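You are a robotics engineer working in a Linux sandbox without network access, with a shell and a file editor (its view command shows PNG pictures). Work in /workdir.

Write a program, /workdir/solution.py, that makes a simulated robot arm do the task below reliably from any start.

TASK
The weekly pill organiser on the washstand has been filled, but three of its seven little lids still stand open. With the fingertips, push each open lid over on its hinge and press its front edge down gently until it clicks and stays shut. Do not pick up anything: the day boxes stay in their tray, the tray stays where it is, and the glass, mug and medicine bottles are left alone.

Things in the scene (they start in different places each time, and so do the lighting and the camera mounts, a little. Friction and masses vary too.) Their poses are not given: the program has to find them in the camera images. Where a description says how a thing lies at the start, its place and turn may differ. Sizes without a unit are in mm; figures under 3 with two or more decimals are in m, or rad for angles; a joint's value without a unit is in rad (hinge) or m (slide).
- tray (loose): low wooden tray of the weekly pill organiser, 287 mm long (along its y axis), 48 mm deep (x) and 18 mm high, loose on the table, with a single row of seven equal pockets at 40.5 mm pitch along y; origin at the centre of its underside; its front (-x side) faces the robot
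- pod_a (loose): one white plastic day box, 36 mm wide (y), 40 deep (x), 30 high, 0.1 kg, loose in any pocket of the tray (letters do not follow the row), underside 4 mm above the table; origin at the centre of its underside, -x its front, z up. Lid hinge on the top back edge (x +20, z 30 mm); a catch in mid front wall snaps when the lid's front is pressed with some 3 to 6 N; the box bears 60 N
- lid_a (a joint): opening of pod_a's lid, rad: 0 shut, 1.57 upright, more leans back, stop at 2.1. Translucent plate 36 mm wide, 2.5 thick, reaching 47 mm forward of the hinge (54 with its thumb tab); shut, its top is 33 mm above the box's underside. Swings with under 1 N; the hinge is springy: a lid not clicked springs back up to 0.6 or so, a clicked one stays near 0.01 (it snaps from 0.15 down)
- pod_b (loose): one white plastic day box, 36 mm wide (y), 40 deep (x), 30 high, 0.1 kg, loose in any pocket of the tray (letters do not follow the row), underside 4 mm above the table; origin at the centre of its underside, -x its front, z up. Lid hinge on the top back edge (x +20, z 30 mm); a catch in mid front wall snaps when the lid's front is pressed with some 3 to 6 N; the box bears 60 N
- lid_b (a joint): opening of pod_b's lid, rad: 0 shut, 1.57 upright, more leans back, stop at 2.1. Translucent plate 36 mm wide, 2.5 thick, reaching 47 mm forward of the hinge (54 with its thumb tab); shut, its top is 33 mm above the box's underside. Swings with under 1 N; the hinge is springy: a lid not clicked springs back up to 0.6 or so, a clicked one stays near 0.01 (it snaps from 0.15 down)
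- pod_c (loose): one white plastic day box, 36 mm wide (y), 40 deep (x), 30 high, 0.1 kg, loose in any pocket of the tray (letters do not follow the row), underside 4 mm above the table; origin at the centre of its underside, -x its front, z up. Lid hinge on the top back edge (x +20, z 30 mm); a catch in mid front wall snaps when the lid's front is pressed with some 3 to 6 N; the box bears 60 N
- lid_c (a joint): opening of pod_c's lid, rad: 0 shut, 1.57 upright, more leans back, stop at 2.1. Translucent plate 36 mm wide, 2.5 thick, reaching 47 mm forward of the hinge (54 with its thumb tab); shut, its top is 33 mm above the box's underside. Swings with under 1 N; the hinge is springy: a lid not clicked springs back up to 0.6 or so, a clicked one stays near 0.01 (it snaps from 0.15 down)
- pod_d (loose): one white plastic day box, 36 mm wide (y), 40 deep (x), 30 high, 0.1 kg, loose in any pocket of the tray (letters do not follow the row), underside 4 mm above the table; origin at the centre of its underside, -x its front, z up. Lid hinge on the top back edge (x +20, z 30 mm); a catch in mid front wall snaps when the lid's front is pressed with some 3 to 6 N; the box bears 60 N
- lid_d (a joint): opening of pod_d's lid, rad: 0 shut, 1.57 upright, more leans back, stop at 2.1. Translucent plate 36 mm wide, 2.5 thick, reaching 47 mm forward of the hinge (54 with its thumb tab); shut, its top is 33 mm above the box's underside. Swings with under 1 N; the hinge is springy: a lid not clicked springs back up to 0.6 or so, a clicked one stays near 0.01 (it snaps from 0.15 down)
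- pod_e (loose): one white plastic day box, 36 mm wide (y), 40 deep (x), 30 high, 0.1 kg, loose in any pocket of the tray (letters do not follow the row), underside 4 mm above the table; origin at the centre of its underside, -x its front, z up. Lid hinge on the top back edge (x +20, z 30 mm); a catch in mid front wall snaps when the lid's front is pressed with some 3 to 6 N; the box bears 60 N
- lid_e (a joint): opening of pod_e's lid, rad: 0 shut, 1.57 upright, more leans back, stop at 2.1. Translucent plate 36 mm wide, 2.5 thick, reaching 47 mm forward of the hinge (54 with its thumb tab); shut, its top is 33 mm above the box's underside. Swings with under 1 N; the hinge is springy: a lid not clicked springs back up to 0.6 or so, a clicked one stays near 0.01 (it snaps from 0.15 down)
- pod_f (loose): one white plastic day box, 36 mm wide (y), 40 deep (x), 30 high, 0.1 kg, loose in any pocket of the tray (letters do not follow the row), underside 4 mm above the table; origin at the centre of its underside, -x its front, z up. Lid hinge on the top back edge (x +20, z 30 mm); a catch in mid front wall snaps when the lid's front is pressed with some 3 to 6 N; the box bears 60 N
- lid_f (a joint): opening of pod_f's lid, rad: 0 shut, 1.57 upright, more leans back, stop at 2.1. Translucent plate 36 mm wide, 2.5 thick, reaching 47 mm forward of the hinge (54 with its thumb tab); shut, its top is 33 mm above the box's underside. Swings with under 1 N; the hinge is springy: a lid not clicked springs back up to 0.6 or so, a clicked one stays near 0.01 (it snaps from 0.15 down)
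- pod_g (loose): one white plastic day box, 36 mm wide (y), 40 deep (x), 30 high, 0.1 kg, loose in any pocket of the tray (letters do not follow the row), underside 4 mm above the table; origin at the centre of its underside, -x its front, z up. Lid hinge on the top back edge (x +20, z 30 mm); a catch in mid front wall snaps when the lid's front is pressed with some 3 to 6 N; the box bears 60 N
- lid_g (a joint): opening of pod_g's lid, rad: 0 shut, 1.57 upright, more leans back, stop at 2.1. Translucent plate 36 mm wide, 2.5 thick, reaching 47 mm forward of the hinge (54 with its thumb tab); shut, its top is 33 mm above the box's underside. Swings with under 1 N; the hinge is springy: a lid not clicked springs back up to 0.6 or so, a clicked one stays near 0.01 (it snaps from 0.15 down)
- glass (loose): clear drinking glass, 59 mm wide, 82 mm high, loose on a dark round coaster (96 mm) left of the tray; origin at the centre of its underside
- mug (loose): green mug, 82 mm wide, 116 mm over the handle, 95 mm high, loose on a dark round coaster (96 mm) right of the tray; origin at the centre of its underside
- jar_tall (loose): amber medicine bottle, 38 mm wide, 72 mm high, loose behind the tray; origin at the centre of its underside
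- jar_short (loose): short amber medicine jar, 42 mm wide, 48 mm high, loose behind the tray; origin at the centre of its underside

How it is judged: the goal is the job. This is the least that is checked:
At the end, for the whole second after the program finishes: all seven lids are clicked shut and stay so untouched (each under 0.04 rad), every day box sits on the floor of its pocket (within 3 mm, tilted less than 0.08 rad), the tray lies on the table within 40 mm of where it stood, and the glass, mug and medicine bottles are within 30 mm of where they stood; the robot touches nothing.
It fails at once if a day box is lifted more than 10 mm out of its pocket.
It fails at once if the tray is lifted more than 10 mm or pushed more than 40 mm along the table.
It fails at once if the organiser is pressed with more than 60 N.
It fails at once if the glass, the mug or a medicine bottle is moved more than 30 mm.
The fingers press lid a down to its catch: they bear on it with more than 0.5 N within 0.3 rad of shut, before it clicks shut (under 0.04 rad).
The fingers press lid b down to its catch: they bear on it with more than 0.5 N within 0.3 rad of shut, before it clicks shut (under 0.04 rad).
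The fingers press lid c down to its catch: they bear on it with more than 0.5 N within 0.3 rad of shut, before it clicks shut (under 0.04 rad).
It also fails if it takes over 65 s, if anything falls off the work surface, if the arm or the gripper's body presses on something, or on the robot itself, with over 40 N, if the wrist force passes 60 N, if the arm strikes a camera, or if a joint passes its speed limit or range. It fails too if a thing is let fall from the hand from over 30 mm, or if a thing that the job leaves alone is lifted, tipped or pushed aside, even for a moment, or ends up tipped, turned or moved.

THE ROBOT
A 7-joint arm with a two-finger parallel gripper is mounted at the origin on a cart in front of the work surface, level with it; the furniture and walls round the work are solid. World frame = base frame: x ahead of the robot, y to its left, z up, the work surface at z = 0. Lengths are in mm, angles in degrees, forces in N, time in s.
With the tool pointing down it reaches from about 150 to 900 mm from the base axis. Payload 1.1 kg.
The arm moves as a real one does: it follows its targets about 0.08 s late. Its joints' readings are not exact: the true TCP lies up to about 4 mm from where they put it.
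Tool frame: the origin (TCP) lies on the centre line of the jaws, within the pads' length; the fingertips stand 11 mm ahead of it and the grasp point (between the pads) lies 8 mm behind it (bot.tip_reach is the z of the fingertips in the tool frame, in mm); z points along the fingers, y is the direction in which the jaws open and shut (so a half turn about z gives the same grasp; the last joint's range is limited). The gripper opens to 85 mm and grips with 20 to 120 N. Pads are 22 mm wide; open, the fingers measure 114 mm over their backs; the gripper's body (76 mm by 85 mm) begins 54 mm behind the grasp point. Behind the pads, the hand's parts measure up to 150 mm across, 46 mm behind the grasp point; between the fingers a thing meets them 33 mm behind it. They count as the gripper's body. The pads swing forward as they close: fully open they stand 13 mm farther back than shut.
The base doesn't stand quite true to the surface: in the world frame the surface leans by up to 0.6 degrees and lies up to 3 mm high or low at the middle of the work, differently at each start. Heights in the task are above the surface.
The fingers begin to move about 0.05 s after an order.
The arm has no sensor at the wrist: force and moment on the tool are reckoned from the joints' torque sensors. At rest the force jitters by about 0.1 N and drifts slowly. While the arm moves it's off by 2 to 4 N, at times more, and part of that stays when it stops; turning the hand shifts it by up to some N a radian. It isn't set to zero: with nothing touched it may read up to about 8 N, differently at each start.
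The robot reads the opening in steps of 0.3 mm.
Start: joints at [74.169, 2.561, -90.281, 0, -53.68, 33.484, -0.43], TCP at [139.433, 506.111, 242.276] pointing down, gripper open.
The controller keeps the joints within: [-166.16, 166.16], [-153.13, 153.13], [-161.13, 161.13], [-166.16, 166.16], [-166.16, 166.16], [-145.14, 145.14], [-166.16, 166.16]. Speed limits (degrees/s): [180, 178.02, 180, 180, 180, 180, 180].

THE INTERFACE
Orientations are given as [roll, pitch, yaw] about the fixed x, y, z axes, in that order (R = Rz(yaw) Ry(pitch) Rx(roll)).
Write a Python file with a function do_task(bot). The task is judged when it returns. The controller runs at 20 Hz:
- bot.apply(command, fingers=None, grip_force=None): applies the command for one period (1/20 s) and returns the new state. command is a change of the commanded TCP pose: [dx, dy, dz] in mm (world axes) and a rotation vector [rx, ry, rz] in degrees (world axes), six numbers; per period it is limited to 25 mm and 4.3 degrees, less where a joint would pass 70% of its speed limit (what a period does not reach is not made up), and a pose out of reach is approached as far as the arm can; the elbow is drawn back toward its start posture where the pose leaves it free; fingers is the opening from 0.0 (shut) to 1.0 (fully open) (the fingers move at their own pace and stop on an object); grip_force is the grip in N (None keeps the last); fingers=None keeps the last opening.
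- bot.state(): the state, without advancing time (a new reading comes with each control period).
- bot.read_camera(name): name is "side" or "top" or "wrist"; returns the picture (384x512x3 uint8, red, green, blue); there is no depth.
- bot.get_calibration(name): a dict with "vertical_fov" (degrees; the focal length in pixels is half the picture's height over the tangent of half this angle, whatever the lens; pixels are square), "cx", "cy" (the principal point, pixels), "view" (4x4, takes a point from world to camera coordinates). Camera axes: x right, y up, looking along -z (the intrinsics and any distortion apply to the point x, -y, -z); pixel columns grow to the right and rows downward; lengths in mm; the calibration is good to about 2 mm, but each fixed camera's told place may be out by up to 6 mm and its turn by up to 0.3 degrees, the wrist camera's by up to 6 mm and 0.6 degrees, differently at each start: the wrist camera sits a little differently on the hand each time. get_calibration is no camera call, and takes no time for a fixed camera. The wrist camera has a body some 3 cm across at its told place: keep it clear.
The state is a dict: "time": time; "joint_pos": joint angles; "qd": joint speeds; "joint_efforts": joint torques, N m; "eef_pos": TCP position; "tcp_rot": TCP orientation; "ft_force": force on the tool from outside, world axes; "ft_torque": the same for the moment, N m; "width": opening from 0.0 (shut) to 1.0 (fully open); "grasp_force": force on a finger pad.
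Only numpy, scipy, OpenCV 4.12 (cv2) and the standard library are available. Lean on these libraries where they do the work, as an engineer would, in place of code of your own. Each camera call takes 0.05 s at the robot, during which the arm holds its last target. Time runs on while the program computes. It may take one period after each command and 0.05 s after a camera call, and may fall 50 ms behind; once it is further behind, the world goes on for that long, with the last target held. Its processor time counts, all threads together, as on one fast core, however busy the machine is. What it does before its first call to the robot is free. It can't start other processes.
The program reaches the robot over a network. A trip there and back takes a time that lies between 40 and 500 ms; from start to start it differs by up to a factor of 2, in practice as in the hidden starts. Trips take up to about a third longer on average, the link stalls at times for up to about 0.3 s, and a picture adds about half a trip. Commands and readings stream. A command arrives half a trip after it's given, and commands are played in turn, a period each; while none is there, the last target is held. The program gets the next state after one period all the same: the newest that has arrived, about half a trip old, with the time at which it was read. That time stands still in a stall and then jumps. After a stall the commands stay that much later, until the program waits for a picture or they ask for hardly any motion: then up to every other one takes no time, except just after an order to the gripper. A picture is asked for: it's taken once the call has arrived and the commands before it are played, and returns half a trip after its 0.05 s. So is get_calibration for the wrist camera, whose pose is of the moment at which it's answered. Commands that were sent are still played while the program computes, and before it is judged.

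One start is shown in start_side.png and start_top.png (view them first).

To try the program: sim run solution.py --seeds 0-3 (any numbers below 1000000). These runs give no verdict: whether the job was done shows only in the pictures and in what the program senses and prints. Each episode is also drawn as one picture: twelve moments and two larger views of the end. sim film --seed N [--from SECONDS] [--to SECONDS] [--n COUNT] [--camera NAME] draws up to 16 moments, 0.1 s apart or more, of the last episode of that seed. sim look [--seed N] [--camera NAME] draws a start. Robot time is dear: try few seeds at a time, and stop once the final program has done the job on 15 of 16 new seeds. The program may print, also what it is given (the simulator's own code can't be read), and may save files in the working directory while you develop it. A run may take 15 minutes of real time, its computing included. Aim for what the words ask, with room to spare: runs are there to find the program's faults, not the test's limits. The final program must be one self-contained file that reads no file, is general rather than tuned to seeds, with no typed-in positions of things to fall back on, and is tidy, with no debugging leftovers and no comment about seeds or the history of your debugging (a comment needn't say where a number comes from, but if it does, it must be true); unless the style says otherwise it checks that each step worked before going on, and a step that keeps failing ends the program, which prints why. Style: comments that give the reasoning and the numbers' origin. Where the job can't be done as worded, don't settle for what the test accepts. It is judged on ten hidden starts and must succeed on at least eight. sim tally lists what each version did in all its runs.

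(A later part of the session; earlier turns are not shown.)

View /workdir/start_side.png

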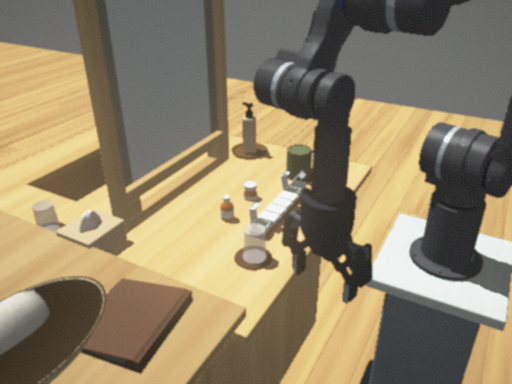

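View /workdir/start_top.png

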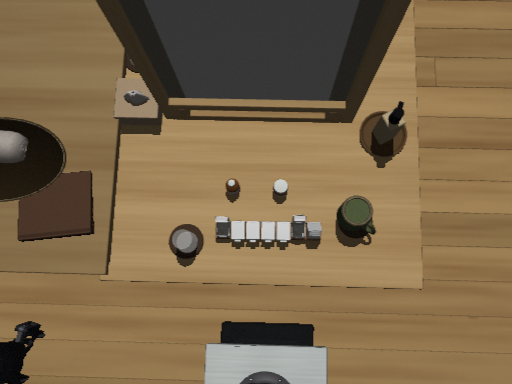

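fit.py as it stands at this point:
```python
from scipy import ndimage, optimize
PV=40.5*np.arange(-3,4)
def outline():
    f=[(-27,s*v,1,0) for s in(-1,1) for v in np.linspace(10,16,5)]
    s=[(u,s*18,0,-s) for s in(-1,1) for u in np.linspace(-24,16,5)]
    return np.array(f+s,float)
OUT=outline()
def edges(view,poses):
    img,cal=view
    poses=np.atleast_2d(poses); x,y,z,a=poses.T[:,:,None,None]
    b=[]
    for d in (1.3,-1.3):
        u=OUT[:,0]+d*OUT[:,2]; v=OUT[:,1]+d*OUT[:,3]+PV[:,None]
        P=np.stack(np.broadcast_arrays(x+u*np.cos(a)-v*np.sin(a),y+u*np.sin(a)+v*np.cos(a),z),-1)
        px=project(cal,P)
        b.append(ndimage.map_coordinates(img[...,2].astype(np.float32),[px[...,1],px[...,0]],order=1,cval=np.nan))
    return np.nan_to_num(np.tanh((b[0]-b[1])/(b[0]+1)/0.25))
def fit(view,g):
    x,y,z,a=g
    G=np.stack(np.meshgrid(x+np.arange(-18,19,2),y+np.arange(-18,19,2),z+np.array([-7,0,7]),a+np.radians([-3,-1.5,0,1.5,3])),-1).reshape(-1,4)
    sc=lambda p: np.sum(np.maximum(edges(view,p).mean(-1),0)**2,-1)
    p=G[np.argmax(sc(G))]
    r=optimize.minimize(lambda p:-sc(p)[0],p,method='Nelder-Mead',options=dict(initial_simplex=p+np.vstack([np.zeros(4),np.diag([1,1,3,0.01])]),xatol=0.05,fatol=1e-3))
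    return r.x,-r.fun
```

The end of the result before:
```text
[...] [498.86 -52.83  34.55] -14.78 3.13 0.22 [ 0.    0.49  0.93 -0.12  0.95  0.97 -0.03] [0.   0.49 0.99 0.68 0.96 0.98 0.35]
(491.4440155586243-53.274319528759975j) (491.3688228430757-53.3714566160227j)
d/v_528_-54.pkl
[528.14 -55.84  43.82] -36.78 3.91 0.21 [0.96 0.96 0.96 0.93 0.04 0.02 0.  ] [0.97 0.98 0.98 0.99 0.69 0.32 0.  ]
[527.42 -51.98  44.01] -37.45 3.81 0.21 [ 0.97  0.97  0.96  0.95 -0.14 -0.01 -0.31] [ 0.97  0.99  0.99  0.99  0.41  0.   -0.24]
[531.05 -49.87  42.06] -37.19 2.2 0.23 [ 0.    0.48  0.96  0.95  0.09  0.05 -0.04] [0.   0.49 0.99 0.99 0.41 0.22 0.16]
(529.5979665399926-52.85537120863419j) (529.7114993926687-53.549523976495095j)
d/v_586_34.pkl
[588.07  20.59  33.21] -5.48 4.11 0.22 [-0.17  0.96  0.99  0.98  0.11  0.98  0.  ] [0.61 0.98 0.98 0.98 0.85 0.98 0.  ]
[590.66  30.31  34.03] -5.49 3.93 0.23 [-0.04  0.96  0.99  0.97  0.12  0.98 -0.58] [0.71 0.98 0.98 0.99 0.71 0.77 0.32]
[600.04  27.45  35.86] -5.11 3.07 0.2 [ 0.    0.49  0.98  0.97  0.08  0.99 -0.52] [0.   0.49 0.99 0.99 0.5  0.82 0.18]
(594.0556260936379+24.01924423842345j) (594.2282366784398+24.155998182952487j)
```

```bash
cd /workdir; cat > solution.py <<'E'
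"""Shut the open lids of a weekly pill organiser with the closed fingertips.

The top camera finds the row of boxes roughly, the wrist camera finds it exactly and
tells which lids are open. Each open lid is swept over from behind and pressed by feel,
and the wrist camera then checks that all seven lie shut.

Row frame: u toward the hinges, v along the row, origin in the middle of the row.
A row pose is (x, y, z of the shut lids' tops, yaw). Units: mm, rad, N, s.
"""
import cv2
import numpy as np
from scipy import ndimage, optimize
from scipy.spatial.transform import Rotation

PERIOD = 0.05

# The organiser, from the task's description.
PITCH = 40.5
POCKETS = PITCH * np.arange(-3, 4)
HINGE_U = 20.0
FRONT_U = HINGE_U - 47.0
HALF_WIDTH = 18.0
LID_TOP = 4.0 + 33.0
HINGE_Z = 4.0 + 30.0
OPEN_AT_START = 3

# Looking. At this TCP height the whole row fits across the wrist picture.
VIEW_Z = 190.0
CAMERA_AHEAD = 67.0     # the wrist camera's place along the tool's x axis, as calibrated
SHUT_SCORE = 0.5        # outline scores run from 0 (no edge) to 1 (clear edge)

# Pushing. The jaws lie across the row: the hand is then narrow toward the mug, the glass
# and the neighbouring lids, and the camera sticks out sideways, not toward the mirror.
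FINGER_HALF = 7.0       # half the thickness of the two closed fingertips
TRAVEL_Z = 115.0        # fingertips 20 mm above the tallest thing near the row, the mug
BEHIND_U = 56.0         # a lid at its 2.1 rad stop reaches u = 47
SWEEP_RADIUS = 33.0     # that lid's plate ends 40 mm above the hinge
PRESS_RADIUS = 37.0     # just inside the front wall (40), so the press cannot tip the box
PRESS_FROM = 13.0       # above the shut lid: the catch starts at 6, heights may be 7 out
PRESS_DEPTH = 9.0
PRESS_SPEED = 5.0
PRESS_FORCE = 11.0      # the catch needs up to 6 N and the reading may be 4 N out
ROUNDS = 3
TIME_LIMIT = 65.0


class Failure(Exception):
    """A step did not work, and going on would be unsafe or useless."""


# ---------------------------------------------------------------- vision

def to_world(row, u, v, z):
    """Row-frame points (u, v) at world height z; all arguments broadcast."""
    x, y, _, yaw = row
    c, s = np.cos(yaw), np.sin(yaw)
    return np.stack(np.broadcast_arrays(x + u * c - v * s, y + u * s + v * c, z), axis=-1)


def sample(plane, calibration, points):
    """Values of a one-channel picture where world points fall in it; NaN outside."""
    view = np.asarray(calibration["view"])
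    p = points @ view[:3, :3].T + view[:3, 3]
    focal = plane.shape[0] / 2 / np.tan(np.radians(calibration["vertical_fov"]) / 2)
    cols = calibration["cx"] - focal * p[..., 0] / p[..., 2]
    rows = calibration["cy"] + focal * p[..., 1] / p[..., 2]
    return ndimage.map_coordinates(plane, [rows, cols], order=1, cval=np.nan)


class View:
    """A picture with its calibration, reduced to what tells white plastic from wood."""

    def __init__(self, bot, camera):
        picture = bot.read_camera(camera).astype(np.float32)
        self.calibration = bot.get_calibration(camera)
        self.blue = picture[..., 2]
        brightest = picture.max(axis=2)
        paleness = picture.min(axis=2) / (brightest + 1)
        self.grey = np.clip((paleness - 0.65) / 0.15, 0, 1) * (brightest > 35)

    def greyness(self, points):
        return np.nan_to_num(sample(self.grey, self.calibration, points))

    def edges(self, row, outline):
        """How much brighter than its surroundings each lid is, at each outline point.

        outline holds (u, v, inward u, inward v). The probes lie 1.3 mm, about two
        pixels, to either side of it.
        """
        u, v, du, dv = outline.T
        inside, outside = (
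            sample(self.blue, self.calibration,
                   to_world(row, u + d * du, v + d * dv + POCKETS[:, None], row[2]))
            for d in (1.3, -1.3))
        return np.nan_to_num(np.tanh(4 * (inside - outside) / (inside + 1)))


# A shut lid's front edge (clear of the thumb tab in its middle) and its two sides.
FRONT = np.array([(FRONT_U, s * v, 1, 0) for s in (-1, 1) for v in np.linspace(10, 16, 5)])
SIDES = np.array([(u, s * HALF_WIDTH, 0, -s) for s in (-1, 1) for u in np.linspace(-24, 16, 5)])
OUTLINE = np.vstack([FRONT, SIDES])


def find_row(view):
    """Rough row pose: the best match of a grey bar with a coloured rim, within reach."""
    step = 2.0
    xs, ys = np.arange(250, 850, step), np.arange(-450, 450, step)
    grey = view.greyness(to_world((0, 0, 0, 0), xs[:, None], ys, LID_TOP)).astype(np.float32)
    grid = step * np.arange(-85, 86)
    matches = []
    for yaw in np.radians(np.arange(-60, 61, 2)):
        uv = np.abs(to_world((0, 0, 0, -yaw), grid[:, None], grid, 0)[..., :2])
        bar = (uv < (23, 140)).all(axis=-1)
        rim = (uv < (40, 157)).all(axis=-1) & ~bar
        kernel = (bar / bar.sum() - rim / rim.sum()).astype(np.float32)
        response = cv2.filter2D(grey, -1, kernel, borderType=cv2.BORDER_CONSTANT)
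        _, score, _, (j, i) = cv2.minMaxLoc(response)
        matches.append((score, xs[i], ys[j], LID_TOP, yaw))
    score, *row = max(matches)
    if score < 0.4:
        raise Failure(f"the top camera shows no row of white boxes (match {score:.2f})")
    return np.array(row)


def fit_row(view, guess):
    """Row pose that lays the outlines on the shut lids, within half a pitch of guess."""
    def score(rows):
        per_lid = view.edges(rows.T[..., None, None], OUTLINE).mean(axis=-1)
        return (np.maximum(per_lid, 0) ** 2).sum(axis=-1)

    shifts = np.arange(-20, 21, 2)
    grid = np.meshgrid(shifts, shifts, (-7, 0, 7), np.radians(np.arange(-3, 3.1, 1.5)))
    rows = guess + np.stack(grid, axis=-1).reshape(-1, 4)
    start = rows[np.argmax(score(rows))]
    simplex = start + np.vstack([np.zeros(4), np.diag([1, 1, 3, 0.01])])
    best = optimize.minimize(lambda row: -score(row[None])[0], start, method="Nelder-Mead",
                             options=dict(initial_simplex=simplex, xatol=0.05, fatol=1e-3))
    if -best.fun < 1.5:     # each clearly seen shut lid adds nearly 1
        raise Failure(f"the wrist camera shows too few shut lids (score {-best.fun:.2f})")
    return best.x


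def centre_row(view, row):
    """The outlines also fit one pocket off: choose the place with a box in every pocket."""
    u, v = np.linspace(-18, 18, 10)[:, None], np.linspace(-138, 138, 100)
    shift = max((0, -PITCH, PITCH),
                key=lambda s: view.greyness(to_world(row, u, v + s, row[2])).mean())
    return np.append(to_world(row, 0, shift, row[2]), row[3])


def shut_scores(view, row):
    """Per pocket, how clearly a lid's front edge lies where a shut lid's would.

    A box may sit a little off its pocket's centre, hence the best of three places.
    """
    return np.max([view.edges(row, FRONT + (du, 0, 0, 0)).mean(axis=-1)
                   for du in (-0.7, 0, 0.7)], axis=0)


# ---------------------------------------------------------------- motion

class Arm:
    """Keeps the commanded pose of a hand that points straight down."""

    def __init__(self, bot):
        self.bot = bot
        self.state = bot.state()
        self.adopt_reading()

    def adopt_reading(self):
        self.position = np.array(self.state["eef_pos"], dtype=float)
        self.rotation = Rotation.from_euler("xyz", self.state["tcp_rot"], degrees=True)

    def step(self, position, rotation=None, fingers=None):
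        rotation = self.rotation if rotation is None else rotation
        turn = (rotation * self.rotation.inv()).as_rotvec(degrees=True)
        self.state = self.bot.apply(np.r_[position - self.position, turn], fingers=fingers)
        self.position, self.rotation = position, rotation

    def move(self, goal, yaw=None, speed=300.0, fingers=None):
        """Straight move with smooth ends; speed is the peak, 1.5 times the mean."""
        start, facing = self.position, self.rotation
        turn = np.zeros(3)
        if yaw is not None:
            turn = (Rotation.from_euler("xyz", [np.pi, 0, yaw]) * facing.inv()).as_rotvec()
        # 1.4 rad/s keeps within the controller's 4.3 degrees a period.
        seconds = 1.5 * max(np.linalg.norm(goal - start) / speed, np.linalg.norm(turn) / 1.4, 0.25)
        for k in eased(seconds):
            self.step(start + k * (goal - start), Rotation.from_rotvec(k * turn) * facing, fingers)

    def settle(self):
        """Wait until the readings show the hand at rest at its commanded place."""
        for _ in range(40):
            self.step(self.position)
            if (np.linalg.norm(self.state["eef_pos"] - self.position) < 2.5
                    and np.abs(self.state["qd"]).max() < 0.7):
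                return
        raise Failure(f"the hand stopped at {np.round(self.state['eef_pos'])}, "
                      f"not at {np.round(self.position)}")


def eased(seconds):
    """Progress from 0 to 1 for each period of a move that starts and ends at rest."""
    count = int(np.ceil(seconds / PERIOD))
    t = np.arange(1, count + 1) / count
    return t * t * (3 - 2 * t)


# ---------------------------------------------------------------- the job

def look(arm, row, u, v=0.0, turn=0.0, fingers=None):
    """Wrist picture with the camera over (u, v) and the hand turned against the row."""
    yaw = row[3] + turn
    ahead = CAMERA_AHEAD * np.array([np.cos(yaw), np.sin(yaw), 0])
    arm.move(to_world(row, u, v, VIEW_Z) - ahead, yaw, fingers=fingers)
    arm.settle()
    return View(arm.bot, "wrist")


def survey(arm, guess):
    """The row's pose as seen from above, and each lid's shut score.

    From any one place a half-open lid can hide exactly the ground a shut one would.
    It cannot from two, so a lid is scored from behind and from above, and the worse
    score counts. Farther behind than 45 mm the fingertips would hide the front edges.
    """
    behind = look(arm, guess, 45)
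    row = centre_row(behind, fit_row(behind, guess))
    scores = shut_scores(behind, row)
    above = look(arm, row, -10)
    row = fit_row(above, row)
    return row, np.minimum(scores, shut_scores(above, row))


def correct_for_mount(arm, seen):
    """The row's true pose, from a second look with the hand a quarter turn round.

    The camera's mounting error e turns with the hand: in complex numbers the two looks
    give p + e and p + ie.
    """
    turned = fit_row(look(arm, seen, 0, 40, np.pi / 2, fingers=1.0), seen)
    p = (complex(*turned[:2]) - 1j * complex(*seen[:2])) / (1 - 1j)
    return np.array([p.real, p.imag, LID_TOP, (seen[3] + turned[3]) / 2])


def shut_lid(arm, row, pocket):
    """Come down behind the lid, sweep it round its hinge, press it and lift off."""
    def hand(u, z):
        """TCP that puts the fingertips' leading edge at (u, z)."""
        return to_world(row, u + FINGER_HALF, POCKETS[pocket], z + arm.bot.tip_reach)

    arm.move(hand(BEHIND_U, TRAVEL_Z), row[3] + np.pi / 2, fingers=0.0)
    arm.settle()
    if arm.state["width"] > 0.05:
        raise Failure("the fingers did not close")
    arm.move(hand(BEHIND_U, HINGE_Z + SWEEP_RADIUS), speed=150)

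    # Level until the lid stands upright, then a quarter ellipse to above the catch.
    press_u, press_z = HINGE_U - PRESS_RADIUS, LID_TOP + PRESS_FROM
    angle = np.linspace(0, np.pi / 2, 20)
    path = hand(np.r_[BEHIND_U, HINGE_U - PRESS_RADIUS * np.sin(angle)],
                np.r_[HINGE_Z + SWEEP_RADIUS,
                      press_z + (HINGE_Z + SWEEP_RADIUS - press_z) * np.cos(angle)])
    length = np.r_[0, np.cumsum(np.linalg.norm(np.diff(path, axis=0), axis=1))]
    for k in eased(2.0):
        arm.step(np.array([np.interp(k * length[-1], length, axis) for axis in path.T]))

    force = press(arm, hand(press_u, LID_TOP - PRESS_DEPTH)[2])
    print(f"pocket {pocket}: pressed with {force:.1f} N, fingertips at "
          f"z = {arm.state['eef_pos'][2] - arm.bot.tip_reach:.1f} mm")
    arm.move(hand(press_u, TRAVEL_Z), speed=200)


def press(arm, lowest):
    """Creep down until the lid pushes back with PRESS_FORCE; returns the force reached."""
    creep = np.array([0, 0, -PRESS_SPEED * PERIOD])
    readings = []
    for _ in range(8):
        arm.step(arm.position + creep)
        readings.append(arm.state["ft_force"][2])
    zero = np.median(readings[3:])
    while arm.state["ft_force"][2] - zero < PRESS_FORCE and arm.position[2] > lowest:
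        arm.step(arm.position + creep)
    return arm.state["ft_force"][2] - zero


def shut_all(bot):
    arm = Arm(bot)
    seen, scores = survey(arm, find_row(View(bot, "top")))
    print("shut scores:", np.round(scores, 2))
    row = correct_for_mount(arm, seen)
    print("row:", np.round(row, 2), np.round(seen, 2))
    todo = np.sort(np.argsort(scores)[:OPEN_AT_START])
    for _ in range(ROUNDS):
        for pocket in todo:
            shut_lid(arm, row, pocket)
        now, scores = survey(arm, seen)
        print("shut scores:", np.round(scores, 2), np.round(now - seen, 2))
        return


def do_task(bot):
    try:
        shut_all(bot)
    except Failure as failure:
        print("stopped:", failure)
E
cat > wrap.py <<'E'

import pickle as _pk
_do=do_task
class _B:
    def __init__(s,b): s.b=b; s.tip_reach=b.tip_reach; s.log=[]; s.pics=[]; s.cals=[]; s.c=np.array(b.state()['eef_pos'],float)
    def state(s): return s.b.state()
    def apply(s,c,**k):
        st=s.b.apply(c,**k); s.c=s.c+c[:3]
        s.log.append(np.r_[st['time'],s.c,st['eef_pos'],st['ft_force'],st['width'],st['joint_pos']]); return st
    def read_camera(s,n):
        i=s.b.read_camera(n); s.pics.append(i); return i
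    def get_calibration(s,n):
        c=s.b.get_calibration(n); s.cals.append(c); return c
def do_task(bot):
    b=_B(bot)
    try: _do(b)
    finally:
        name='d/r_%06d.pkl'%(int(b.cals[0]['cx']*1e6)%1000000)
        print(name); _pk.dump((np.array(b.log),b.pics,b.cals),open(name,'wb'))
E
cat solution.py wrap.py > dev.py; sim run dev.py --seeds 1
```

```text
seed 1: ran (35.36 s, 0.92 s of it while the program computed)
  peaks (forces smoothed over 0.04 s; joint_speed as a share of its limit): {'wrist_N': 14.19, 'joint_speed': 0.44}
  printed:
    shut scores: [ 0.03  0.96  0.96  0.96  0.01  0.96 -0.55]
    row: [ 5.9438e+02  2.4940e+01  3.7000e+01 -1.0000e-01] [ 5.9035e+02  3.0420e+01  3.3720e+01 -9.0000e-02]
    pocket 0: pressed with 11.1 N, fingertips at z = 34.5 mm
    pocket 4: pressed with 11.2 N, fingertips at z = 34.2 mm
    pocket 6: pressed with 11.9 N, fingertips at z = 34.0 mm
    shut scores: [0.95 0.97 0.97 0.96 0.96 0.97 0.97] [0.99 0.03 1.08 0.  ]
    d/r_968473.pkl
seed 1 drawn, picture: /workdir/pics/film_5_1.png
1 run
```

```bash
cd /workdir; cat > pl.py <<'E'
import pickle,sys,numpy as np,cv2
np.set_printoptions(precision=2,suppress=True,linewidth=170,threshold=100000)
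L,P,C=pickle.load(open(sys.argv[1],'rb'))
i=np.where(L[:,3]<64)[0]; print(L[i[:120]][:,[0,3,6,7,8,9]])
P=[cv2.convertScaleAbs(p,alpha=1.4) for p in P]
cv2.imwrite('m.png',np.vstack([np.hstack(P[:3]),np.hstack(P[3:6])])[...,::-1])
E
python3 pl.py d/r_968473.pkl
```

View /workdir/m.png

View /workdir/pics/film_5_1.png

```text
[[10.68 63.2  66.96  1.89 -1.67 -0.46]
 [10.72 62.28 65.83  2.79 -2.21 -0.34]
 [10.78 61.58 64.68  1.92 -2.25  0.51]
 [10.82 61.15 63.9   2.96 -1.48  0.42]
 [10.88 61.   63.48  3.53 -1.28  0.43]
 [10.93 60.75 63.31  2.88 -1.51 -0.46]
 [10.97 60.5  63.26  2.82 -1.03  0.09]
 [11.03 60.25 63.25  3.06 -0.86 -0.31]
 [11.07 60.   63.21  2.76 -0.71 -0.17]
 [11.12 59.75 63.13  2.56 -0.78 -0.37]
 [11.18 59.5  62.79  2.44 -0.83  0.38]
 [11.22 59.25 62.37  1.72 -2.08  0.07]
 [11.28 59.   61.77  1.52 -2.2  -0.19]
 [11.33 58.75 61.06  1.87 -2.    0.22]
 [11.38 58.5  60.51  2.58 -1.42  0.4 ]
 [11.43 58.25 60.11  2.22 -2.13  0.36]
 [11.47 58.   59.69  2.51 -2.57  0.52]
 [11.53 57.75 59.33  2.6  -2.41  0.54]
 [11.58 57.5  58.95  2.71 -1.94  0.38]
 [11.62 57.25 58.7   2.25 -2.24  0.1 ]
 [11.68 57.   58.43  2.11 -2.5  -0.06]
 [11.73 56.75 58.11  2.11 -2.35 -0.46]
 [11.78 56.5  57.89  1.67 -2.22 -0.74]
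 [11.82 56.25 57.63  1.28 -2.66 -0.39]
 [11.88 56.   57.33  1.66 -2.93 -0.43]
 [11.93 55.75 57.12  1.73 -3.08 -0.38]
 [11.98 55.5  56.83  1.63 -3.18 -0.13]
 [12.03 55.25 56.57  1.79 -3.51 -0.1 ]
 [12.07 55.   56.37  1.77 -3.44  0.26]
 [12.12 54.75 56.11  1.7  -3.39  0.18]
 [12.18 54.5  55.82  1.72 -3.36 -0.09]
 [12.22 54.25 55.61  1.3  -2.8   0.4 ]
 [12.28 54.   55.36  1.25 -2.92  0.5 ]
 [12.32 53.75 55.11  1.27 -3.2   0.8 ]
 [12.38 53.5  54.86  0.87 -3.16  0.68]
 [12.43 53.25 54.57  0.59 -3.37  1.55]
 [12.48 53.   54.32  0.7  -2.77  1.65]
 [12.53 52.75 54.11  0.63 -2.6   2.09]
 [12.57 52.5  53.86  0.42 -2.22  2.23]
 [12.62 52.25 53.61  0.49 -1.82  2.2 ]
 [12.68 52.   53.32  0.16 -1.69  2.8 ]
 [12.72 51.75 53.11 -0.1  -1.77  2.6 ]
 [12.78 51.5  52.86 -0.51 -1.61  2.48]
 [12.82 51.25 52.61 -0.28 -1.62  2.32]
 [12.88 51.   52.4  -0.47 -1.43  3.7 ]
 [12.93 50.75 52.29 -0.64 -1.49  4.81]
 [12.97 50.5  52.21 -0.77 -1.48  5.82]
 [13.03 50.25 52.1  -1.28 -1.7   6.34]
 [13.07 50.   51.88 -1.21 -1.36  5.69]
 [13.12 49.75 51.51 -0.94 -1.76  5.01]
 [13.18 49.5  51.09 -1.39 -2.02  4.63]
 [13.23 49.25 50.6  -1.38 -1.6   4.31]
 [13.28 49.   50.29 -0.59 -1.21  4.01]
 [13.32 48.75 49.96 -0.23 -1.05  3.67]
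 [13.38 48.5  49.67 -0.05 -1.45  3.69]
 [13.43 48.25 49.4   0.07 -1.49  3.56]
 [13.47 48.   49.16  0.14 -0.9   3.72]
 [13.53 47.75 48.91  0.39 -0.91  3.46]
 [13.57 47.5  48.66  0.09 -1.23  2.94]
 [13.63 47.25 48.37  0.26 -1.32  2.47]
 [13.68 47.   48.17  0.65 -1.08  2.47]
 [13.72 46.75 47.96  0.4  -0.49  1.66]
 [13.78 46.5  47.74  1.13 -0.53  1.02]
 [13.82 46.25 47.52  1.39 -0.33  0.61]
 [13.88 46.   47.29  1.25 -0.12  0.27]
 [13.93 45.75 47.05  0.81 -0.19 -0.36]
 [13.97 45.5  46.81  0.87 -0.09  0.23]
 [14.03 45.25 46.53  0.79 -0.2   0.21]
 [14.07 45.   46.33  0.77  0.02  0.4 ]
 [14.12 44.75 46.11  0.69 -0.09  0.89]
 [14.18 44.5  45.86  1.2  -0.25  0.9 ]
 [14.23 44.25 45.71  0.81  0.17  3.68]
 [14.28 44.   45.67  0.23  0.19  5.04]
 [14.32 43.75 45.63 -0.23  0.15  6.28]
 [14.38 43.5  45.58 -0.89  0.18  7.93]
 [14.43 43.25 45.53 -1.39  0.25  9.54]
 [14.48 43.   45.5  -1.96  0.31 10.95]
 [14.53 44.4  45.46 -2.27  0.45 12.17]
 [14.57 48.29 45.43 -2.31  0.57 13.49]
 [14.62 54.22 45.43 -2.31  0.64 13.2 ]
 [14.68 61.74 45.57 -1.47  0.61  8.1 ]
 [18.53 63.2  66.97  0.62 -1.48  0.49]
 [18.58 62.28 65.61  1.38 -1.57 -1.18]
 [18.62 61.58 64.69  1.2  -1.73 -0.6 ]
 [18.68 61.15 63.91  2.22 -2.12  0.12]
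 [18.73 61.   63.49  2.05 -2.69 -0.34]
 [18.77 60.75 63.31  1.95 -2.21 -0.93]
 [18.82 60.5  63.24  1.59 -2.32 -0.32]
 [18.88 60.25 63.2   1.4  -2.6  -0.48]
 [18.93 60.   63.16  1.41 -2.84 -0.08]
 [18.98 59.75 63.11  1.66 -3.39 -0.12]
 [19.03 59.5  62.84  1.09 -3.62 -0.02]
 [19.08 59.25 62.36  1.28 -3.88  0.03]
 [19.12 59.   61.87  1.17 -3.64  0.08]
 [19.18 58.75 61.25  0.92 -3.52  0.98]
 [19.23 58.5  60.67  1.27 -3.18  0.83]
 [19.27 58.25 60.16  1.76 -3.33  0.33]
 [19.32 58.   59.72  1.67 -2.99  0.29]
 [19.38 57.75 59.35  2.42 -2.66  0.12]
 [19.43 57.5  59.02  2.17 -3.01  0.06]
 [19.48 57.25 58.72  2.11 -3.49  0.14]
 [19.52 57.   58.43  1.86 -3.77 -0.11]
 [19.57 56.75 58.16  1.94 -3.46  0.03]
 [19.62 56.5  57.9   1.45 -3.34  0.25]
 [19.68 56.25 57.59  0.63 -3.34  0.6 ]
 [19.73 56.   57.38  0.58 -3.12  0.03]
 [19.78 55.75 57.08  0.45 -3.7   0.17]
 [19.83 55.5  56.83  0.45 -3.78 -0.05]
 [19.88 55.25 56.62  0.68 -4.07 -0.4 ]
 [19.93 55.   56.37  0.51 -3.78 -0.26]
 [19.98 54.75 56.12  0.5  -3.96  0.06]
 [20.02 54.5  55.87  0.45 -3.68  0.01]
 [20.07 54.25 55.62  0.02 -3.99 -0.3 ]
 [20.12 54.   55.37  0.29 -3.34 -0.26]
 [20.18 53.75 55.11  0.18 -3.3  -0.12]
 [20.23 53.5  54.87 -0.11 -3.6  -0.11]
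 [20.28 53.25 54.57  0.03 -3.69 -0.54]
 [20.32 53.   54.36  0.08 -3.47 -0.95]
 [20.38 52.75 54.07  0.51 -2.82 -0.84]
 [20.43 52.5  53.86  0.42 -2.88 -1.4 ]]
```

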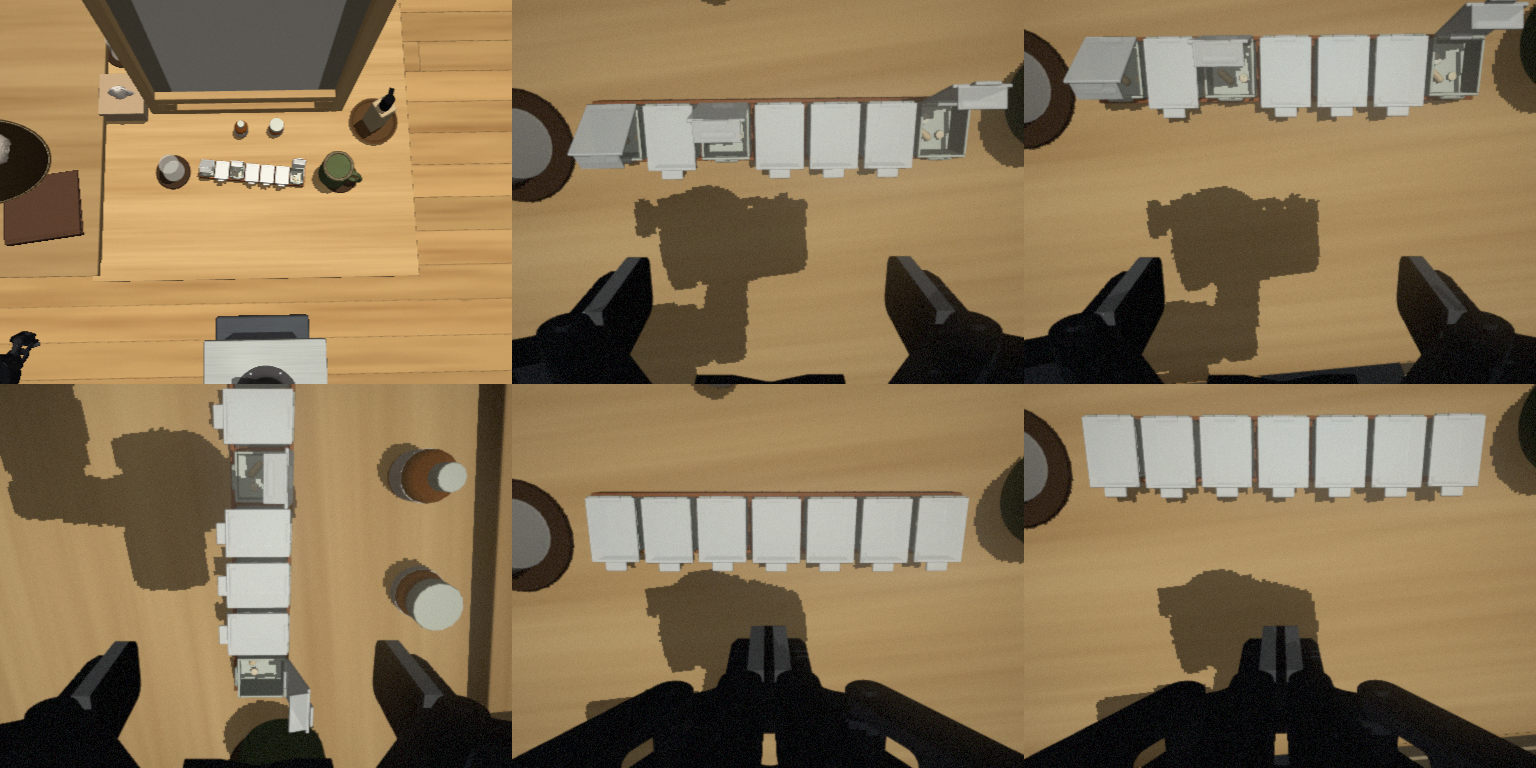

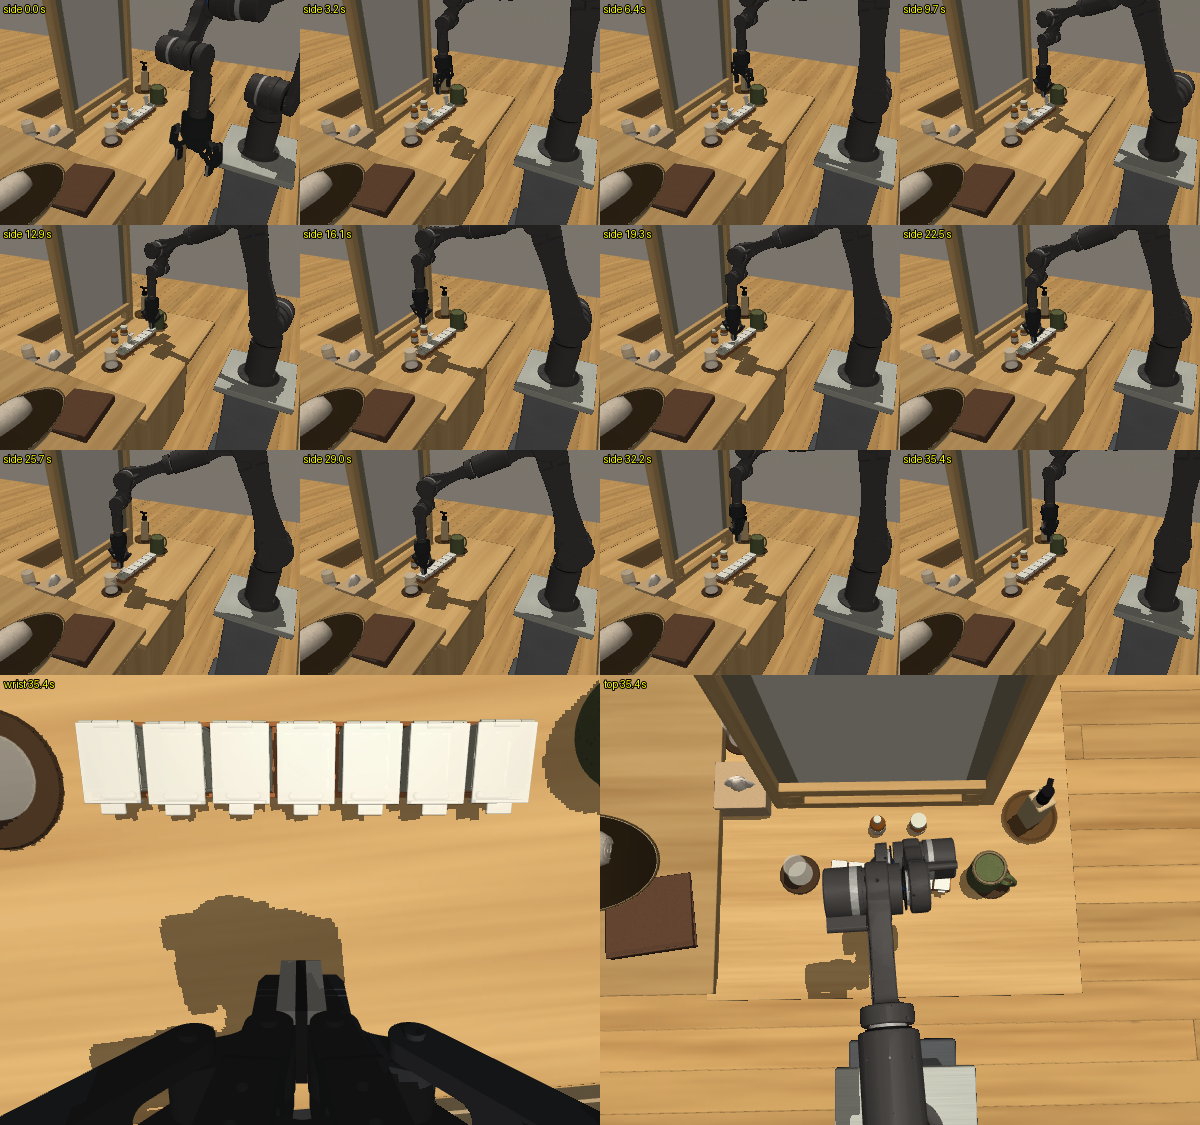

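```bash
cd /workdir; python3 -c "
import pickle,cv2,numpy as np
L,P,C=pickle.load(open('d/r_968473.pkl','rb'))
g=lambda p:(255*(p/255.)**0.5).astype('uint8')
a=cv2.resize(g(P[4])[220:384,170:350],None,fx=4,fy=4,interpolation=cv2.INTER_CUBIC);b=cv2.resize(g(P[1])[220:384,0:180],None,fx=4,fy=4,interpolation=cv2.INTER_CUBIC)
cv2.imwrite('m.png',np.hstack([a,b])[...,::-1])
np.set_printoptions(precision=1,suppress=True,linewidth=150)
print(L[(L[:,0]>8)&(L[:,0]<11)][::2,:10])"; sim film --seed 1 --from 8.6 --to 11.2 --n 12 --camera wrist
```

View /workdir/m.png

```text
[[   8.   638.5  -89.6  133.6  622.9  -63.1  149.7    0.4   -1.3   -0.5]
 [   8.1  644.5 -100.6  126.9  633.6  -83.6  136.8    1.4   -1.1   -0.4]
 [   8.2  645.3 -102.1  126.   641.3  -98.2  127.5    1.    -0.    -1.9]
 [   8.3  645.3 -102.1  126.   644.1 -103.   124.4   -0.    -2.5   -0.1]
 [   8.4  645.3 -102.1  124.7  644.3 -103.1  124.7   -1.    -2.4    0.3]
 [   8.5  645.3 -102.1  115.6  644.8 -103.   124.6   -1.2   -1.7    0.2]
 [   8.6  645.3 -102.1  102.   648.3 -103.1  124.1   -1.1   -0.4    2.1]
 [   8.7  645.3 -102.1   88.4  649.3 -102.8  113.8    0.5   -0.8   -0.2]
 [   8.8  645.3 -102.1   79.3  646.9 -102.1   96.8   -1.2   -2.5    0.7]
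 [   8.9  645.1 -102.1   78.   644.9 -101.7   82.     0.2   -1.6   -2.1]
 [   9.   644.  -102.    78.   644.4 -101.5   77.4    0.7   -1.3   -1.8]
 [   9.1  641.9 -101.8   78.   644.6 -101.6   77.1    0.9   -2.1   -0.3]
 [   9.2  638.8 -101.5   78.   642.8 -101.3   76.1    1.8   -1.4   -0.2]
 [   9.3  635.  -101.1   78.   640.8 -101.    76.6    0.8    0.3   -0.2]
 [   9.4  630.6 -100.7   78.   637.3 -100.4   77.7    1.3   -1.9   -1.1]
 [   9.5  625.6 -100.2   78.   633.1  -99.7   78.3    1.7   -0.9   -0.3]
 [   9.6  620.1  -99.7   78.   628.1  -98.9   78.6    2.1   -0.9    1. ]
 [   9.7  614.4  -99.1   78.   622.8  -98.1   78.7    1.8   -0.4    1. ]
 [   9.8  608.5  -98.5   78.   617.   -97.9   78.8    0.3   -1.5   -0.1]
 [   9.9  602.6  -97.9   77.7  610.5  -97.7   78.7   -0.2   -1.6   -1.3]
 [  10.   596.7  -97.4   76.9  605.   -97.4   78.6    1.    -1.8   -0.8]
 [  10.1  591.1  -96.8   75.7  599.1  -97.    78.1    1.7   -1.9    0.6]
 [  10.2  586.   -96.3   74.1  592.9  -96.5   76.9    2.4   -2.2   -1.4]
 [  10.3  581.4  -95.9   72.   587.6  -96.    75.4    1.7   -1.5   -0.6]
 [  10.4  577.7  -95.5   69.6  583.2  -95.6   73.6    2.    -1.3    0.8]
 [  10.5  575.   -95.2   66.9  579.1  -95.2   71.2    2.4    0.3    0.7]
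 [  10.6  573.4  -95.1   64.3  575.7  -94.9   68.6    3.1   -1.6   -1.4]
 [  10.7  572.7  -95.    62.3  573.1  -94.6   65.8    2.8   -2.2   -0.3]
 [  10.8  572.6  -95.    61.1  571.8  -94.4   63.9    3.    -1.5    0.4]
 [  10.9  572.6  -95.    60.8  572.5  -94.5   63.3    2.9   -1.5   -0.5]]
picture: /workdir/pics/part_0_1.png
```

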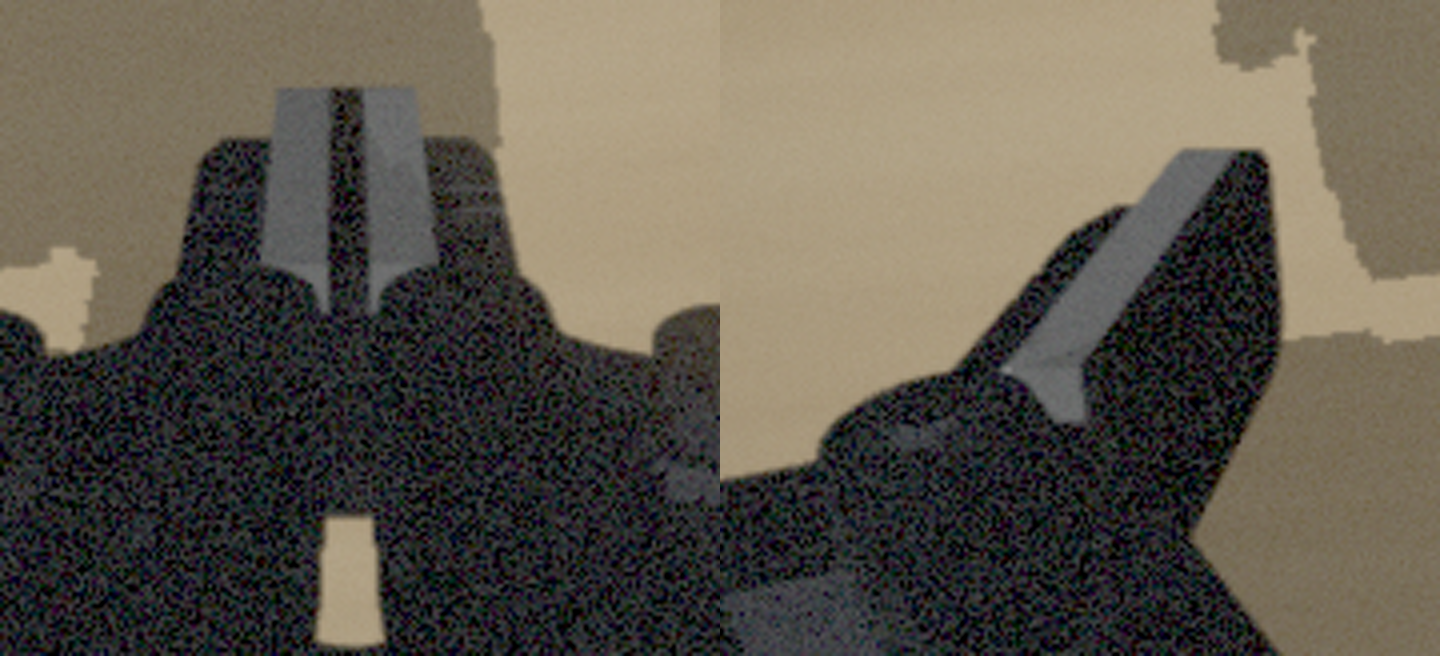

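```bash
cd /workdir; for s in $(seq 29 70); do f=$(sim look --seed $s --camera top | awk '{print $2}'); mv $f d/look$s.png; done
cat > t2.py <<'E'
from solution import *
import pickle
L,P,C=pickle.load(open('d/r_968473.pkl','rb'))
class B:
    def read_camera(s,n): return s.i
    def get_calibration(s,n): return C[0]
b=B(); T=[]
for s in range(5,71):
    b.i=cv2.imread(f'd/look{s}.png')[...,::-1]; V=View(b,'top'); r=find_row(V)
    u=np.arange(60,200.)[:,None]; v=np.arange(-170,170.)
    g=(V.greyness(to_world(r,u,v,72))>0.5)&(np.nan_to_num(sample(V.blue,V.calibration,to_world(r,u,v,72)))>85)
    n,l,st,c=cv2.connectedComponentsWithStats(g.astype('uint8'))
    print(s,np.round(r[:2]),round(np.degrees(r[3])),'far end x',round(r[0]+122*abs(np.sin(r[3]))),[(int(c[k,1]+60),int(c[k,0]-170),int(st[k,4])) for k in range(1,n) if 100<st[k,4]<2000])
    u=np.arange(150,-50,-1.)[:,None]; v=np.arange(200,-200,-1.)
    T.append(np.dstack([np.nan_to_num(sample(b.i[...,k].astype('f'),C[0],to_world(r,u,v,37))) for k in (2,1,0)])[::2,::2])
cv2.imwrite('m.png',np.vstack([np.hstack(T[k:k+6]) for k in range(0,66,6)]))
E
python3 t2.py
```

View /workdir/m.png

View /workdir/pics/part_0_1.png

```text
5 [540.  82.] -8 far end x 557 [(120, -40, 1097), (131, 71, 288)]
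6 [826. 102.] 0 far end x 826 []
7 [830. -10.] -2 far end x 834 []
8 [522.  38.] -2 far end x 526 [(109, -67, 1085), (125, 41, 282)]
9 [516. -34.] -4 far end x 525 [(109, -69, 1069), (129, 52, 272)]
10 [494.  52.] -10 far end x 515 [(118, -66, 1079), (127, 67, 293)]
11 [472.  94.] -26 far end x 525 [(111, -79, 1094), (133, 74, 274)]
12 [498.  72.] -24 far end x 548 [(126, -81, 1060), (130, 69, 271)]
13 [562.  32.] -10 far end x 583 [(108, -59, 1147), (128, 45, 292)]
14 [404.  72.] 8 far end x 421 [(127, -67, 1164), (120, 90, 311)]
15 [462. -54.] -20 far end x 504 [(124, -27, 1136), (122, 100, 284)]
16 [822.  98.] -2 far end x 826 []
17 [830. -34.] -2 far end x 834 []
18 [490.  78.] 2 far end x 494 [(124, -38, 1051), (121, 48, 271)]
19 [494. 122.] -4 far end x 503 [(108, -85, 1079), (123, 43, 274)]
20 [420. -72.] -12 far end x 445 [(120, -56, 1062), (124, 42, 270)]
21 [512.  78.] -4 far end x 521 [(106, -81, 1064), (126, 55, 282)]
22 [496.  24.] 0 far end x 496 [(117, -51, 1079), (130, 65, 279)]
23 [510. -32.] -40 far end x 588 [(112, -59, 1052), (128, 45, 261)]
24 [826. -48.] 0 far end x 826 []
25 [518.  26.] 2 far end x 522 [(124, -72, 1067), (131, 41, 268)]
26 [530. -98.] -22 far end x 576 [(117, -22, 1113), (130, 83, 288)]
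27 [826. 108.] 0 far end x 826 []
28 [434. -12.] -6 far end x 447 [(121, -16, 1104), (135, 65, 290)]
29 [500. -68.] -32 far end x 565 [(119, -74, 1086), (131, 102, 281)]
30 [826.  90.] 0 far end x 826 []
31 [452. -98.] 16 far end x 486 [(125, -34, 1062), (124, 79, 290)]
32 [534. 128.] -20 far end x 576 [(115, -37, 1089), (129, 53, 280)]
33 [504. -16.] -20 far end x 546 [(115, -25, 1103), (118, 63, 298)]
34 [826. 116.] 0 far end x 826 []
35 [542. -70.] -12 far end x 567 [(123, -52, 1076), (123, 45, 266)]
36 [454. -96.] -18 far end x 492 [(112, -85, 1083), (117, 44, 285)]
37 [494.  98.] 18 far end x 532 [(125, -31, 1071), (128, 39, 264)]
38 [496. -32.] -20 far end x 538 [(110, -28, 1093), (128, 55, 265)]
39 [826. -86.] 0 far end x 826 []
40 [532.  68.] -8 far end x 549 [(117, -20, 1119), (115, 107, 305)]
41 [518.  56.] -10 far end x 539 [(115, -25, 1088), (131, 44, 277)]
42 [496.  14.] -8 far end x 513 [(111, -35, 1072), (129, 70, 267)]
43 [432.  24.] 8 far end x 449 [(124, -22, 1112), (130, 69, 283)]
44 [454. -74.] 14 far end x 484 [(115, -55, 1048), (119, 92, 256)]
45 [472. -16.] 12 far end x 497 [(120, -73, 1039), (120, 60, 249)]
46 [826. -46.] 0 far end x 826 []
47 [826. -38.] 0 far end x 826 []
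48 [508.  42.] -12 far end x 533 [(113, 41, 282), (124, -39, 1057)]
49 [470. 116.] 0 far end x 470 [(124, -47, 1103), (118, 99, 265)]
50 [506.  12.] 26 far end x 559 [(118, -67, 1076), (128, 70, 256)]
51 [502.  24.] 18 far end x 540 [(111, -56, 1133), (125, 55, 273)]
52 [524.  86.] -24 far end x 574 [(118, -87, 1153), (122, 50, 329)]
53 [438. -72.] -6 far end x 451 [(118, -54, 1106), (126, 89, 282)]
54 [524. -58.] -12 far end x 549 [(110, -11, 1080), (125, 93, 279)]
55 [440. -34.] -8 far end x 457 [(125, -75, 1125), (132, 59, 272)]
56 [488.  34.] 28 far end x 545 [(119, -20, 1090), (124, 67, 278)]
57 [514.  30.] -22 far end x 560 [(122, -55, 1076), (119, 80, 274)]
58 [826. 128.] 0 far end x 826 []
59 [498.  32.] 14 far end x 528 [(116, -34, 1087), (126, 83, 279)]
60 [826.  94.] 0 far end x 826 []
61 [826. -46.] 0 far end x 826 []
62 [442. -20.] 4 far end x 451 [(122, -28, 1105), (118, 99, 274)]
63 [484.  14.] -2 far end x 488 [(109, -47, 1043), (120, 89, 265)]
64 [488.  40.] -2 far end x 492 [(122, -52, 1124), (127, 97, 285)]
65 [454.  58.] 12 far end x 479 [(117, -17, 1140), (113, 36, 304)]
66 [446.  90.] 14 far end x 476 [(121, -69, 1067), (130, 76, 267)]
67 [428. -36.] 2 far end x 432 [(116, -12, 1059), (113, 58, 271)]
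68 [450.  62.] 8 far end x 467 [(112, -79, 1089), (127, 79, 294)]
69 [542.  26.] -12 far end x 567 [(111, -25, 1080), (115, 76, 294)]
70 [540.  22.] 6 far end x 553 [(109, -57, 1157), (120, 58, 309)]
[ WARN:0@49.894] global loadsave.cpp:1063 imwrite_ Unsupported depth image for selected encoder is fallbacked to CV_8U.
```

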